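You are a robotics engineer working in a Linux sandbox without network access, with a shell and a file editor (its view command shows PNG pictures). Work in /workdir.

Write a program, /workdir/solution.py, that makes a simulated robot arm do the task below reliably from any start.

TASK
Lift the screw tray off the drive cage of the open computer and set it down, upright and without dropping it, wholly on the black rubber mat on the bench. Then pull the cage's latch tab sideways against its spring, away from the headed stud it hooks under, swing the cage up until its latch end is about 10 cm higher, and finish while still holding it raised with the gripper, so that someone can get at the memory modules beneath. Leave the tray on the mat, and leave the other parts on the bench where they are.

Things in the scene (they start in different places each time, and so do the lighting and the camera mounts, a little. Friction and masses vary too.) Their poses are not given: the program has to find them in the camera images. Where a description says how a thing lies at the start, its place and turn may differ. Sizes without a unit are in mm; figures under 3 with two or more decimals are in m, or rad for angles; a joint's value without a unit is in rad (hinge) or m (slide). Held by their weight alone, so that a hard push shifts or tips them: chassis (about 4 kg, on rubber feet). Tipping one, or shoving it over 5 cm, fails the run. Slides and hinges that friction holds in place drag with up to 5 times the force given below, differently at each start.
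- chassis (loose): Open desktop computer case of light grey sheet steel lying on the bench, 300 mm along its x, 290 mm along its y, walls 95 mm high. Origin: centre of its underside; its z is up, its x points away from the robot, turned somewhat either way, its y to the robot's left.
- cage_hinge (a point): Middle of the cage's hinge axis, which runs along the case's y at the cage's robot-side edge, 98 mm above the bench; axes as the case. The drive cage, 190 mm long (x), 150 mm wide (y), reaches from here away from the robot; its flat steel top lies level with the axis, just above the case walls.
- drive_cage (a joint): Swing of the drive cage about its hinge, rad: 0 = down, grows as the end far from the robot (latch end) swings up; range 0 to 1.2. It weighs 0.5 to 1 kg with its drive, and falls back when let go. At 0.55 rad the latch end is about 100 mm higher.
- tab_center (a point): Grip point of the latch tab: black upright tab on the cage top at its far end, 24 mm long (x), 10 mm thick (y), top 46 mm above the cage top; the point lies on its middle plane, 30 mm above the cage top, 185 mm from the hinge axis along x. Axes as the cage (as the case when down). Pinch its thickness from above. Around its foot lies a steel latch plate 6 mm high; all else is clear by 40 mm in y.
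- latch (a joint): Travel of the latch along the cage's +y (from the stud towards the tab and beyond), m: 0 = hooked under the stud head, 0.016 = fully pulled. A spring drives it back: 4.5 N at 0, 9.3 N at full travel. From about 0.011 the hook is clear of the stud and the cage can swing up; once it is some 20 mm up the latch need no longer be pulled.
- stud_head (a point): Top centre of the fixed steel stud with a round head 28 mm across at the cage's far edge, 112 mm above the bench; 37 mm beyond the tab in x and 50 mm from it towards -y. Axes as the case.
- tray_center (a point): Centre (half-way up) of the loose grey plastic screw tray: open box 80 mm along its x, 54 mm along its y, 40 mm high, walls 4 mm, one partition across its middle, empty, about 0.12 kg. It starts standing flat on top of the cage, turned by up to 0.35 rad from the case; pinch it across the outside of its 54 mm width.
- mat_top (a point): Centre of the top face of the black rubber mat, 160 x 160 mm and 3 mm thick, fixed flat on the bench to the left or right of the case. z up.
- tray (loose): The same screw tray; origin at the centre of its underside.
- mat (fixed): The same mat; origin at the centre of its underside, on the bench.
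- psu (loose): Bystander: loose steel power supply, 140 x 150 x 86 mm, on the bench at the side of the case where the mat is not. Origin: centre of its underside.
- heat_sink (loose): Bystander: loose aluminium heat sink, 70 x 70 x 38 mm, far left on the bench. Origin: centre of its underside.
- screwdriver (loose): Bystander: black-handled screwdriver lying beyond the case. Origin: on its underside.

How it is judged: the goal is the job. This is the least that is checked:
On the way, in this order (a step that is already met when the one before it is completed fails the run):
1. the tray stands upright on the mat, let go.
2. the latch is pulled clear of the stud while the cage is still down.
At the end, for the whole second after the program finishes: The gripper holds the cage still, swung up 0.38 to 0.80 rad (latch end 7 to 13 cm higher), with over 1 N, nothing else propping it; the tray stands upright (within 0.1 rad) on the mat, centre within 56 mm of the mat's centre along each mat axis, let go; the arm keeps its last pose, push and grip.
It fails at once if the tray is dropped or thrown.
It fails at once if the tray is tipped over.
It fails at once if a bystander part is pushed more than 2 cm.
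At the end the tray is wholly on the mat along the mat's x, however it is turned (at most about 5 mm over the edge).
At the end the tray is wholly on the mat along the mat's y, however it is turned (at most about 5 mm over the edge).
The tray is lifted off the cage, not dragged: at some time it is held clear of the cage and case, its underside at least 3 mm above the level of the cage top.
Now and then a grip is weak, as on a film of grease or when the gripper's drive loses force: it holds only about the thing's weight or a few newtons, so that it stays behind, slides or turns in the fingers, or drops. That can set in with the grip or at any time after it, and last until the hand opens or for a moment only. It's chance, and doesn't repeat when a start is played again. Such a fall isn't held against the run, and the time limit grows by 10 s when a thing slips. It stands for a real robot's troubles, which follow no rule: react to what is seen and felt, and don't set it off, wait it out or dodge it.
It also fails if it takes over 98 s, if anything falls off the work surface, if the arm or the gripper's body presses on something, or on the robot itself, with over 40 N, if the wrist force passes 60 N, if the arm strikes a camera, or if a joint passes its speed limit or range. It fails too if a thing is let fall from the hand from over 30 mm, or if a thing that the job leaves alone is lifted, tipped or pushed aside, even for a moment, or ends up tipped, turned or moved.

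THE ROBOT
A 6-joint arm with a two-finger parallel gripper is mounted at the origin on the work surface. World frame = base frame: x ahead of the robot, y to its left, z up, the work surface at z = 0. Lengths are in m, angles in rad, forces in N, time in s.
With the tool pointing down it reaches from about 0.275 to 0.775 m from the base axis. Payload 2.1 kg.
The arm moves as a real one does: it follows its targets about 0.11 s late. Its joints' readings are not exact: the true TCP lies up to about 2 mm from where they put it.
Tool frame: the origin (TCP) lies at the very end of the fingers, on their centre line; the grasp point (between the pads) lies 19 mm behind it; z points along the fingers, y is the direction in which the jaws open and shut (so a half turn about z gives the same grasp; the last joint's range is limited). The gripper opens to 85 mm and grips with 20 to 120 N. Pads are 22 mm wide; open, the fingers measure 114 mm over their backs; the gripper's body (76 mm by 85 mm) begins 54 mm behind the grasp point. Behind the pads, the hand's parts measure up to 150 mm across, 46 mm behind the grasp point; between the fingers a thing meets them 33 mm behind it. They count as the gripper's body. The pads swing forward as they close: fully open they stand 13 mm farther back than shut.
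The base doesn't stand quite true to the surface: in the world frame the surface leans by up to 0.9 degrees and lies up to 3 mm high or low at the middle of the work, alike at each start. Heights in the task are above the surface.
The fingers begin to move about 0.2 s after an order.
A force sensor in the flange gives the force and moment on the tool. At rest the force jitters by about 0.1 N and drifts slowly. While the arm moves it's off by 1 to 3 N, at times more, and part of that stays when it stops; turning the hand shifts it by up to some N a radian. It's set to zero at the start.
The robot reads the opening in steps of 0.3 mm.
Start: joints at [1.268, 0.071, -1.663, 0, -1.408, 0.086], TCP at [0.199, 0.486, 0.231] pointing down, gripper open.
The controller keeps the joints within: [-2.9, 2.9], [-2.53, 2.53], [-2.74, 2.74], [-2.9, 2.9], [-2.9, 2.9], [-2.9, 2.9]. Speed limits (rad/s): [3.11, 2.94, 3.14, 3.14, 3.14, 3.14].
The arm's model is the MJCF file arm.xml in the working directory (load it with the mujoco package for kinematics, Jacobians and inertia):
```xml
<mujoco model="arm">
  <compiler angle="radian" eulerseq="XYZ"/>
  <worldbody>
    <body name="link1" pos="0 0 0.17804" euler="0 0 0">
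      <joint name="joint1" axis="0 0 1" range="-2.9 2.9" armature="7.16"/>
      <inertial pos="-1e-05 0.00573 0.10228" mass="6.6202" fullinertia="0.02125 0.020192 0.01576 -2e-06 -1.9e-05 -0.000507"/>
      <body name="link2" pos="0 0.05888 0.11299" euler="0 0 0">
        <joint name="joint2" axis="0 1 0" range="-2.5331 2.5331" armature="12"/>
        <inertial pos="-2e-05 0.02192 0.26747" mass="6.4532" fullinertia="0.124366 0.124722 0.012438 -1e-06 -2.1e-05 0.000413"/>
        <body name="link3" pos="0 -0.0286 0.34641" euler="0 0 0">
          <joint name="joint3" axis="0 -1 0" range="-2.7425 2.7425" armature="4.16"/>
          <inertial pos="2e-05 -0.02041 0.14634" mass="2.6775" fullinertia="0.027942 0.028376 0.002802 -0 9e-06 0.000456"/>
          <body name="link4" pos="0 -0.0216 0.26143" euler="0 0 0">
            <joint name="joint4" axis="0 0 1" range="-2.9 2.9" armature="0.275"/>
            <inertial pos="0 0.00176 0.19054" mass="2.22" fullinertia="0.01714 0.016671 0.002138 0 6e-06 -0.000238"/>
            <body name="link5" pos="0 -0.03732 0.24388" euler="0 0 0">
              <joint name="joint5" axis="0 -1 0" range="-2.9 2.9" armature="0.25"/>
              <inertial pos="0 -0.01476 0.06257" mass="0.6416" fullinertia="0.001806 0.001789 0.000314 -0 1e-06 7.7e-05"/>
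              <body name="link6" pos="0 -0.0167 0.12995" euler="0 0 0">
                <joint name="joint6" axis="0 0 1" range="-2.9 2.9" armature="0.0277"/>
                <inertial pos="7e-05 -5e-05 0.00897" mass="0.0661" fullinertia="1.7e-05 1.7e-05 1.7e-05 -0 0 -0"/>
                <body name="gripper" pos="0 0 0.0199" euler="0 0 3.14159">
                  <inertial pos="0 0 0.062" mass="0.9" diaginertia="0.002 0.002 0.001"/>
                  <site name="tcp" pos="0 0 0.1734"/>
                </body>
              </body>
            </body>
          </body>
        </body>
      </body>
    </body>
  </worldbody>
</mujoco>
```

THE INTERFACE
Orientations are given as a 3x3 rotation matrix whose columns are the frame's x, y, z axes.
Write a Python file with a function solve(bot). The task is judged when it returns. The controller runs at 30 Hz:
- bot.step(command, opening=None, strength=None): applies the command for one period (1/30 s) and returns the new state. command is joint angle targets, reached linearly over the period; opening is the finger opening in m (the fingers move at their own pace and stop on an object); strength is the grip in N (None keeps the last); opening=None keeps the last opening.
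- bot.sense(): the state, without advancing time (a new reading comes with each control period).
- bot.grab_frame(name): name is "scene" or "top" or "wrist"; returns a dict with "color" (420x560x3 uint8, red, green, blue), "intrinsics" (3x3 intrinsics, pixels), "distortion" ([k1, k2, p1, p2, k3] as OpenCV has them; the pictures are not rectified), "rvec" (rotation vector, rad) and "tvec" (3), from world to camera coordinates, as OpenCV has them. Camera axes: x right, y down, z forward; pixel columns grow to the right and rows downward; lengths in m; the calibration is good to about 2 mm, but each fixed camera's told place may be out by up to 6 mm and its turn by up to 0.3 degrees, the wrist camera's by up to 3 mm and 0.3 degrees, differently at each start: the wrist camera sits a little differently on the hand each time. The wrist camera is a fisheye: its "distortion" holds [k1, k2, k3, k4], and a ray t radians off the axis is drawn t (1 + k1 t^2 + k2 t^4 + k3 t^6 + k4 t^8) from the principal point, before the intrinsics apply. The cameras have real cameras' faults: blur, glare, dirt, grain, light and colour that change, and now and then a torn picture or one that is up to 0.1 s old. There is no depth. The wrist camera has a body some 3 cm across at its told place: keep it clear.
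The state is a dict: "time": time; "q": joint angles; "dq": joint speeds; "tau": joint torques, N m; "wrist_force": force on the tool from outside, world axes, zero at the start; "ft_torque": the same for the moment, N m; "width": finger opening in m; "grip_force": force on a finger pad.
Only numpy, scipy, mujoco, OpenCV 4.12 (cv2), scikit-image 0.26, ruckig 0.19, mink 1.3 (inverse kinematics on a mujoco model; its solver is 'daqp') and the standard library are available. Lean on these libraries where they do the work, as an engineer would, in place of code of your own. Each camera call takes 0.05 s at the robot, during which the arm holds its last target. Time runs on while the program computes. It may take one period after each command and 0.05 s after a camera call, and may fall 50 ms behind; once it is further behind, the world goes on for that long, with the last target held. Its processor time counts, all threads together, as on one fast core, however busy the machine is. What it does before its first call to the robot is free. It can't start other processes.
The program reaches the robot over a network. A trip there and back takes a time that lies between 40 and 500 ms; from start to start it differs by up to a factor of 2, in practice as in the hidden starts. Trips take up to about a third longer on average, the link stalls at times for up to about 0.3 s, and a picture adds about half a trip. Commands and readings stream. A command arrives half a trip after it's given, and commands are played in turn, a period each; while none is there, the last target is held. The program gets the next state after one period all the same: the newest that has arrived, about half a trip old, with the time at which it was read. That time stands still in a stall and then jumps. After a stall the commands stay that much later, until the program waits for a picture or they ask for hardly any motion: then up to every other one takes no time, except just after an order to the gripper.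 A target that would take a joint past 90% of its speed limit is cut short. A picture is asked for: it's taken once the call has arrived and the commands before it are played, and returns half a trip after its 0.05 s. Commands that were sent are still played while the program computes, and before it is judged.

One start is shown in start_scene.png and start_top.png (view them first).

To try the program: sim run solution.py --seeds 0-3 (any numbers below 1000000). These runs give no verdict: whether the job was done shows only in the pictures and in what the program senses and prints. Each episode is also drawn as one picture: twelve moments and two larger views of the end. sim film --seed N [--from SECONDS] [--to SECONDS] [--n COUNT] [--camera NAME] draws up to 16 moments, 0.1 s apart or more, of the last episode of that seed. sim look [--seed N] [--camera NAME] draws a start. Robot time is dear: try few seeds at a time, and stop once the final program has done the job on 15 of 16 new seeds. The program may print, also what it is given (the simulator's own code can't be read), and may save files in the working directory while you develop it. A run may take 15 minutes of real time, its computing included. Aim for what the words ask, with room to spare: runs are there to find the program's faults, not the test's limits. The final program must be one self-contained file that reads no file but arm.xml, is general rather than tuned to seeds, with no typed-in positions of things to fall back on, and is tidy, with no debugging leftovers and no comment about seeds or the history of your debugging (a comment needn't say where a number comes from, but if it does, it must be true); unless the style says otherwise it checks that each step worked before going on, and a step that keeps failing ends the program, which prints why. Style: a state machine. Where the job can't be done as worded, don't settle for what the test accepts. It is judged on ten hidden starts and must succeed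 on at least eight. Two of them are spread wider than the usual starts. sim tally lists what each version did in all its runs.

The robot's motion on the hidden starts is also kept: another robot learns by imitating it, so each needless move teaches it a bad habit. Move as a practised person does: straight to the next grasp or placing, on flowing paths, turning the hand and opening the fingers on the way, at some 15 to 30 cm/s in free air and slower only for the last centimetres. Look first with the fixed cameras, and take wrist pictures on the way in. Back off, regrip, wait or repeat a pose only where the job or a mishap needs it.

View /workdir/start_scene.png

View /workdir/start_top.png

```bash
cd /workdir; ls -la; sim --help; sim run --help; sim look --help; sim film --help; nproc; python -V
```

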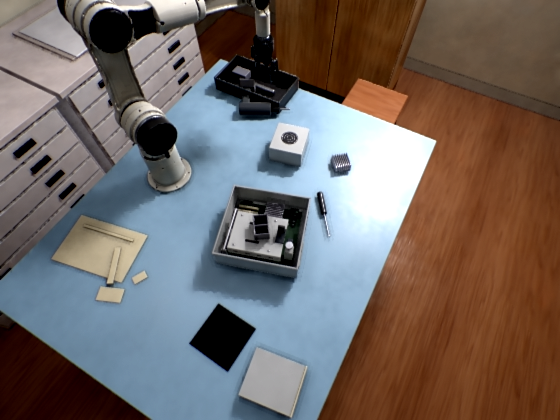

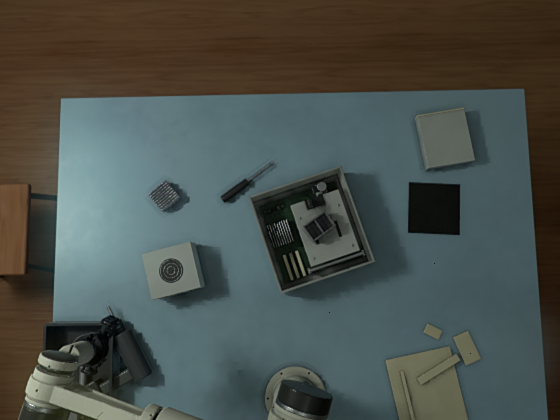

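```text
total 520
drwxr-xr-x  3 agent agent   4096 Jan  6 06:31 .
drwxr-xr-x 23 root  root    4096 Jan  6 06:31 ..
-rw-r--r--  1 agent agent   2074 Jan  1  1970 arm.xml
drwxr-xr-x  2 agent agent   4096 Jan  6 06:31 pics
-rw-r--r--  1 agent agent 279269 Jan  1  1970 start_scene.png
-rw-r--r--  1 agent agent 232789 Jan  1  1970 start_top.png
usage: sim [-h] {run,look,film,tally} ...

positional arguments:
  {run,look,film,tally}

options:
  -h, --help            show this help message and exit
usage: sim run [-h] [--seeds SEEDS] [--film] program

positional arguments:
  program

options:
  -h, --help     show this help message and exit
  --seeds SEEDS
  --film
usage: sim look [-h] [--seed SEED] [--camera CAMERA]

options:
  -h, --help       show this help message and exit
  --seed SEED
  --camera CAMERA
usage: sim film [-h] [--seed SEED] [--from START] [--to STOP] [--n N]
                [--camera CAMERA]

options:
  -h, --help       show this help message and exit
  --seed SEED
  --from START
  --to STOP
  --n N
  --camera CAMERA
4
Python 3.13.15
```

```bash
cd /workdir; ls pics; for s in 0 1 2; do sim look --seed $s; done; sim look --seed 1 --camera wrist; sim tally; ls pics
```

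```text
picture: /workdir/pics/look_1.png
picture: /workdir/pics/look_2.png
picture: /workdir/pics/look_3.png
picture: /workdir/pics/look_4.png
no runs yet
look_1.png
look_2.png
look_3.png
look_4.png
```

View /workdir/pics/look_1.png

View /workdir/pics/look_2.png

View /workdir/pics/look_4.png

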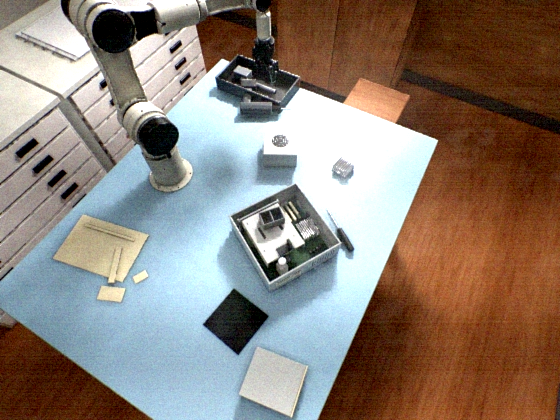

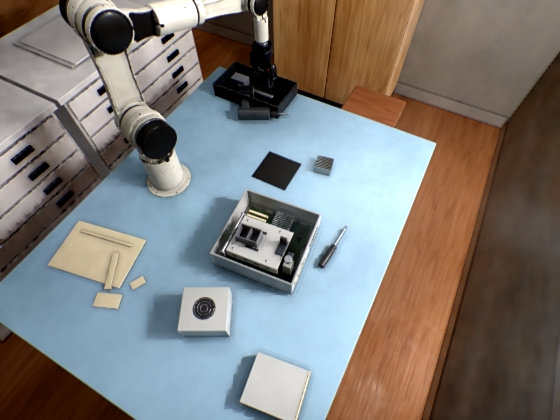

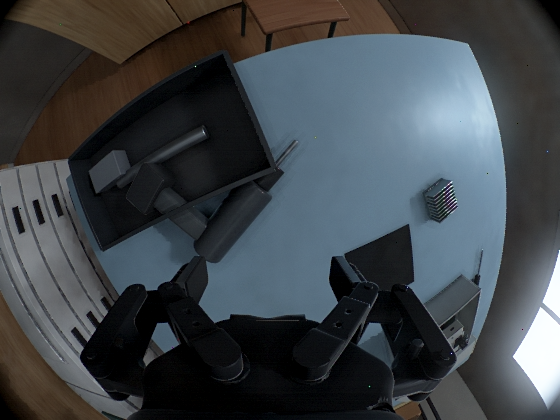

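```bash
cd /workdir; mkdir -p data dev; cat > dev/cap.py <<'E'
import pickle, time, os, numpy as np
def solve(bot):
    out={'s':bot.sense(),'f':[]}
    for n in ['top','scene','wrist','top','scene']:
        f=bot.grab_frame(n); out['f'].append((n,f)); print(n,bot.sense()['time'])
    i=len([x for x in os.listdir('/workdir/data') if x.startswith('cap')])
    pickle.dump(out,open('/workdir/data/cap%d_%d.pkl'%(i,os.getpid()),'wb'))
    np.set_printoptions(precision=4,suppress=True)
    print(i,out['s'])
    if i==0:
      for n,f in out['f'][:3]: print(n,{k:v for k,v in f.items() if k!='color'})
E
sim run dev/cap.py --seeds 0-1; ls data
```

```text
seed 0: ran (3.54 s)
  peaks (forces smoothed over 0.04 s; joint_speed as a share of its limit): {'wrist_N': 0.02, 'joint_speed': 0.0}
  printed:
    top 0.3083
    scene 0.7833
    wrist 1.2167
    top 1.6667
    scene 2.075
    0 {'time': 0.0, 'q': array([ 1.2685,  0.0709, -1.6637,  0.0001, -1.4077,  0.0865]), 'dq': array([ 0.0005, -0.0001, -0.0009, -0.0004,  0.0004,  0.    ]), 'tau': array([ -0.0257, -24.1458,  21.3623,  -0.8537,  -0.0179,   0.02  ]), 'wrist_force': array([0., 0., 0.]), 'ft_torque': array([-0.    , -0.0005,  0.0003]), 'grip_force': 0.0, 'width': 0.085316}
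    top {'intrinsics': array([[534.17  ,   0.    , 279.1267],
           [  0.    , 533.925 , 208.3683],
           [  0.    ,   0.    ,   1.    ]]), 'distortion': array([0., 0., 0., 0., 0.]), 'rvec': array([ 2.1562, -2.1727,  0.1111]), 'tvec': array([0.0159, 0.5568, 1.621 ])}
    scene {'intrinsics': array([[341.8625,   0.    , 283.56  ],
           [  0.    , 341.3812, 212.1163],
           [  0.    ,   0.    ,   1.    ]]), 'distortion': array([-0.0551,  0.0623, -0.0006,  0.0009, -0.0206]), 'rvec': array([ 2.5414,  0.6524, -0.1758]), 'tvec': array([-0.4817, -0.1538,  1.4668])}
    wrist {'intrinsics': array([[215.6945,   0.    , 269.5635],
           [  0.    , 215.7505, 221.323 ],
           [  0.    ,   0.    ,   1.    ]]), 'distortion': array([-0.0236,  0.0032, -0.0016, -0.0001]), 'rvec': array([-2.8177,  0.5549,  0.0778]), 'tvec': array([0.0009, 0.4714, 0.5187])}
seed 1: ran (3.27 s)
  peaks (forces smoothed over 0.04 s; joint_speed as a share of its limit): {'wrist_N': 0.02, 'joint_speed': 0.0}
  printed:
    top 0.2833
    scene 0.65
    wrist 1.0167
    top 1.4083
    scene 1.8583
    1 {'time': 0.0, 'q': array([ 1.2685,  0.071 , -1.6637,  0.0001, -1.4077,  0.0865]), 'dq': array([-0.0001,  0.0002, -0.0008, -0.0001,  0.0018,  0.0007]), 'tau': array([ -0.0149, -24.211 ,  21.3869,  -0.8463,   0.0371,   0.0464]), 'wrist_force': array([0., 0., 0.]), 'ft_torque': array([0.0062, 0.0041, 0.0023]), 'grip_force': 0.0, 'width': 0.085316}
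2 run
cap0_1152.pkl
cap1_1153.pkl
```

```bash
cd /workdir; sim run dev/cap.py --seeds 2-11 | grep -E "seed|scene"; cat > dev/v1.py <<'E'
import pickle,glob,cv2,numpy as np,mujoco
np.set_printoptions(precision=4,suppress=True)
m=mujoco.MjModel.from_xml_path('arm.xml');d=mujoco.MjData(m)
T=[];S=[]
for i in range(12):
    o=pickle.load(open(glob.glob('data/cap%d_*'%i)[0],'rb'))
    d.qpos[:]=o['s']['q'];mujoco.mj_kinematics(m,d);R=d.site_xmat[0].reshape(3,3);p=d.site_xpos[0]
    for n,f in o['f'][:3]:
        Rc=cv2.Rodrigues(f['rvec'])[0];c=-Rc.T@f['tvec']
        if n=='wrist': print(i,n,R.T@(c-p),cv2.Rodrigues(R.T@Rc.T)[0].ravel())
        elif i<3: print(i,n,c)
    T.append(o['f'][0][1]['color']);S.append(o['f'][1][1]['color'])
print(R,p)
g=lambda L:np.vstack([np.hstack(L[k:k+3]) for k in range(0,12,3)])[...,::-1]
cv2.imwrite('pics/T.png',g(T));cv2.imwrite('pics/S.png',g(S))
E
python dev/v1.py
```

View /workdir/pics/T.png

```text
seed 2: ran (3.3 s)
    scene 0.6833
    scene 1.875
seed 3: ran (3.29 s)
    scene 0.6417
    scene 1.8833
seed 4: ran (3.83 s)
    scene 0.9333
    scene 2.3583
seed 5: ran (3.59 s)
    scene 0.9083
    scene 2.1583
seed 6: ran (3.53 s)
    scene 0.725
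    scene 2.0917
seed 7: ran (3.55 s)
    scene 0.7667
    scene 2.1333
seed 8: ran (3.74 s)
    scene 0.8667
    scene 2.2
seed 9: ran (3.42 s)
    scene 0.725
    scene 2.0083
seed 10: ran (3.58 s)
    scene 0.7667
    scene 2.15
seed 11: ran (3.46 s)
    scene 0.7167
    scene 2.025
0 top [0.3808 0.0053 1.6712]
0 scene [ 0.8418 -0.5332  1.1892]
0 wrist [ 0.0692 -0.0004 -0.1409] [-0.2138 -0.2152  1.5603]
1 top [0.3633 0.0158 1.6924]
1 scene [ 0.8445 -0.5544  1.1507]
1 wrist [ 0.0692 -0.0004 -0.141 ] [-0.2138 -0.2152  1.5602]
2 top [0.3748 0.0327 1.6978]
2 scene [ 0.8611 -0.527   1.175 ]
2 wrist [ 0.0692 -0.0004 -0.1409] [-0.2138 -0.2152  1.5602]
3 wrist [ 0.0692 -0.0004 -0.141 ] [-0.2138 -0.2152  1.5602]
4 wrist [ 0.0692 -0.0004 -0.1409] [-0.2138 -0.2153  1.5603]
5 wrist [ 0.0692 -0.0004 -0.141 ] [-0.2138 -0.2152  1.5602]
6 wrist [ 0.0692 -0.0004 -0.1409] [-0.2138 -0.2152  1.5602]
7 wrist [ 0.0692 -0.0004 -0.141 ] [-0.2138 -0.2152  1.5602]
8 wrist [ 0.0692 -0.0004 -0.141 ] [-0.2138 -0.2152  1.5602]
9 wrist [ 0.0692 -0.0004 -0.1409] [-0.2138 -0.2152  1.5602]
10 wrist [ 0.0692 -0.0004 -0.141 ] [-0.2138 -0.2152  1.5602]
11 wrist [ 0.0692 -0.0004 -0.141 ] [-0.2138 -0.2152  1.5602]
[[ 0.3791  0.9254 -0.0003]
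 [ 0.9254 -0.3791 -0.0008]
 [-0.0008  0.     -1.    ]] [0.1989 0.4856 0.2309]
```

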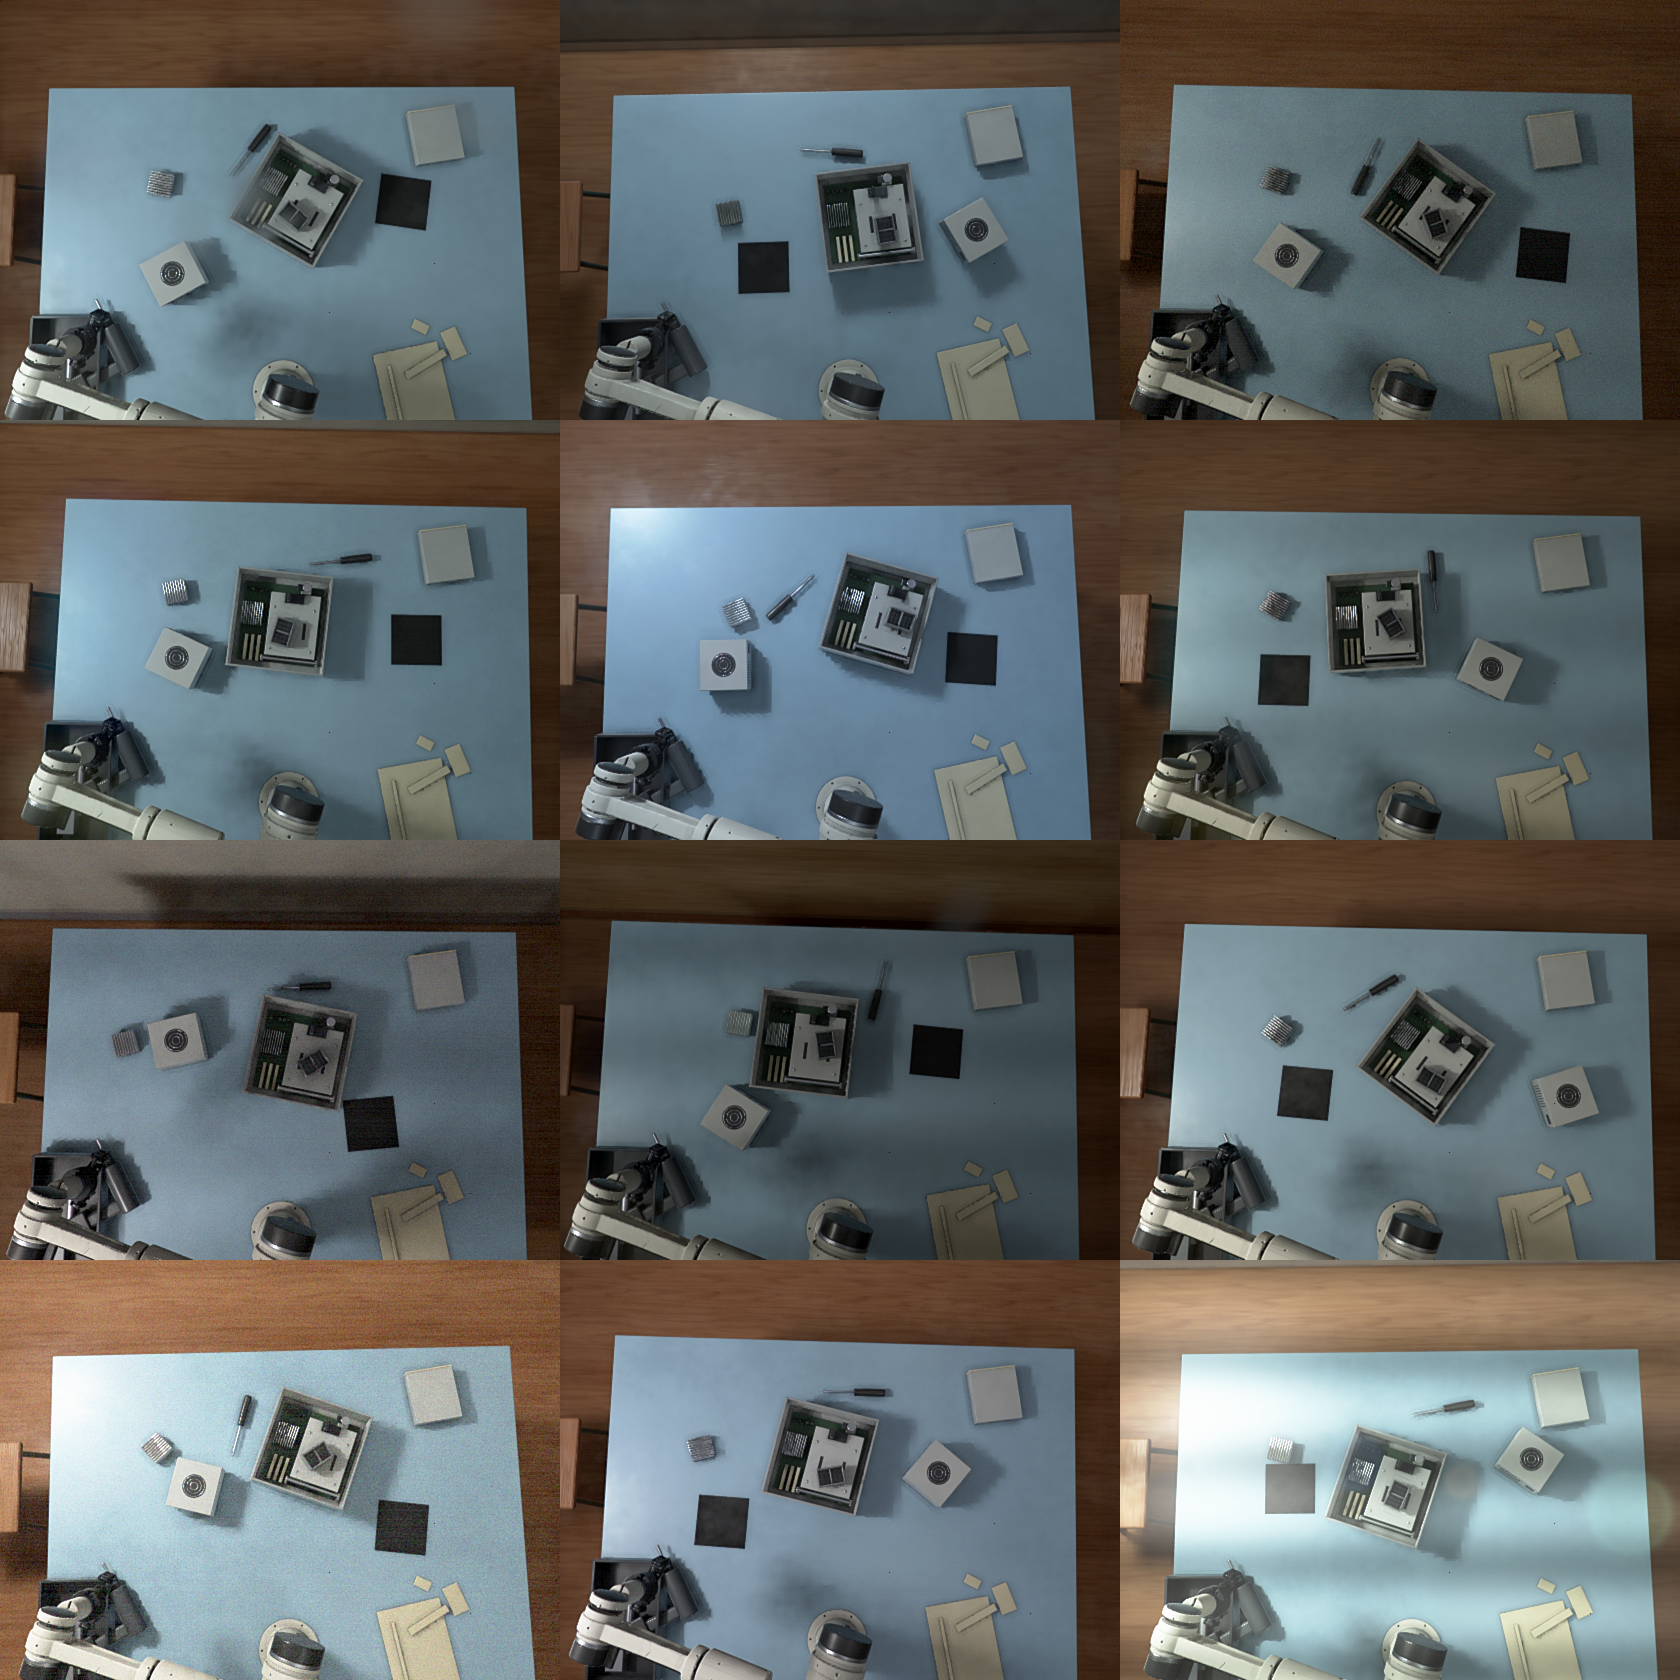

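```bash
cd /workdir; cat > dev/common.py <<'E'
import pickle,glob,cv2,numpy as np
np.set_printoptions(precision=4,suppress=True,linewidth=160)
def cap(i): return pickle.load(open(glob.glob('/workdir/data/cap%d_*'%i)[0],'rb'))
def grid(L,n):
    L=list(L)
    while len(L)%n: L.append(L[0]*0)
    return np.vstack([np.hstack(L[k:k+n]) for k in range(0,len(L),n)])
E
cat > dev/v2.py <<'E'
from common import *
L=[]
for i in [1,3,5,11]:
  for k in (0,1):
    f=cap(i)['f'][k][1]
    X,Y=np.meshgrid(np.linspace(.8,.3,500),np.linspace(.2,-.3,500),indexing='ij')
    P=np.stack([X,Y,X*0+.098],-1).reshape(-1,3)
    uv=cv2.projectPoints(P,f['rvec'],f['tvec'],f['intrinsics'],f['distortion'])[0].reshape(500,500,2).astype('f4')
    L.append(cv2.remap(f['color'],uv,None,cv2.INTER_CUBIC))
cv2.imwrite('pics/a.png',grid(L,4)[...,::-1])
E
python dev/v2.py
```

View /workdir/pics/a.png

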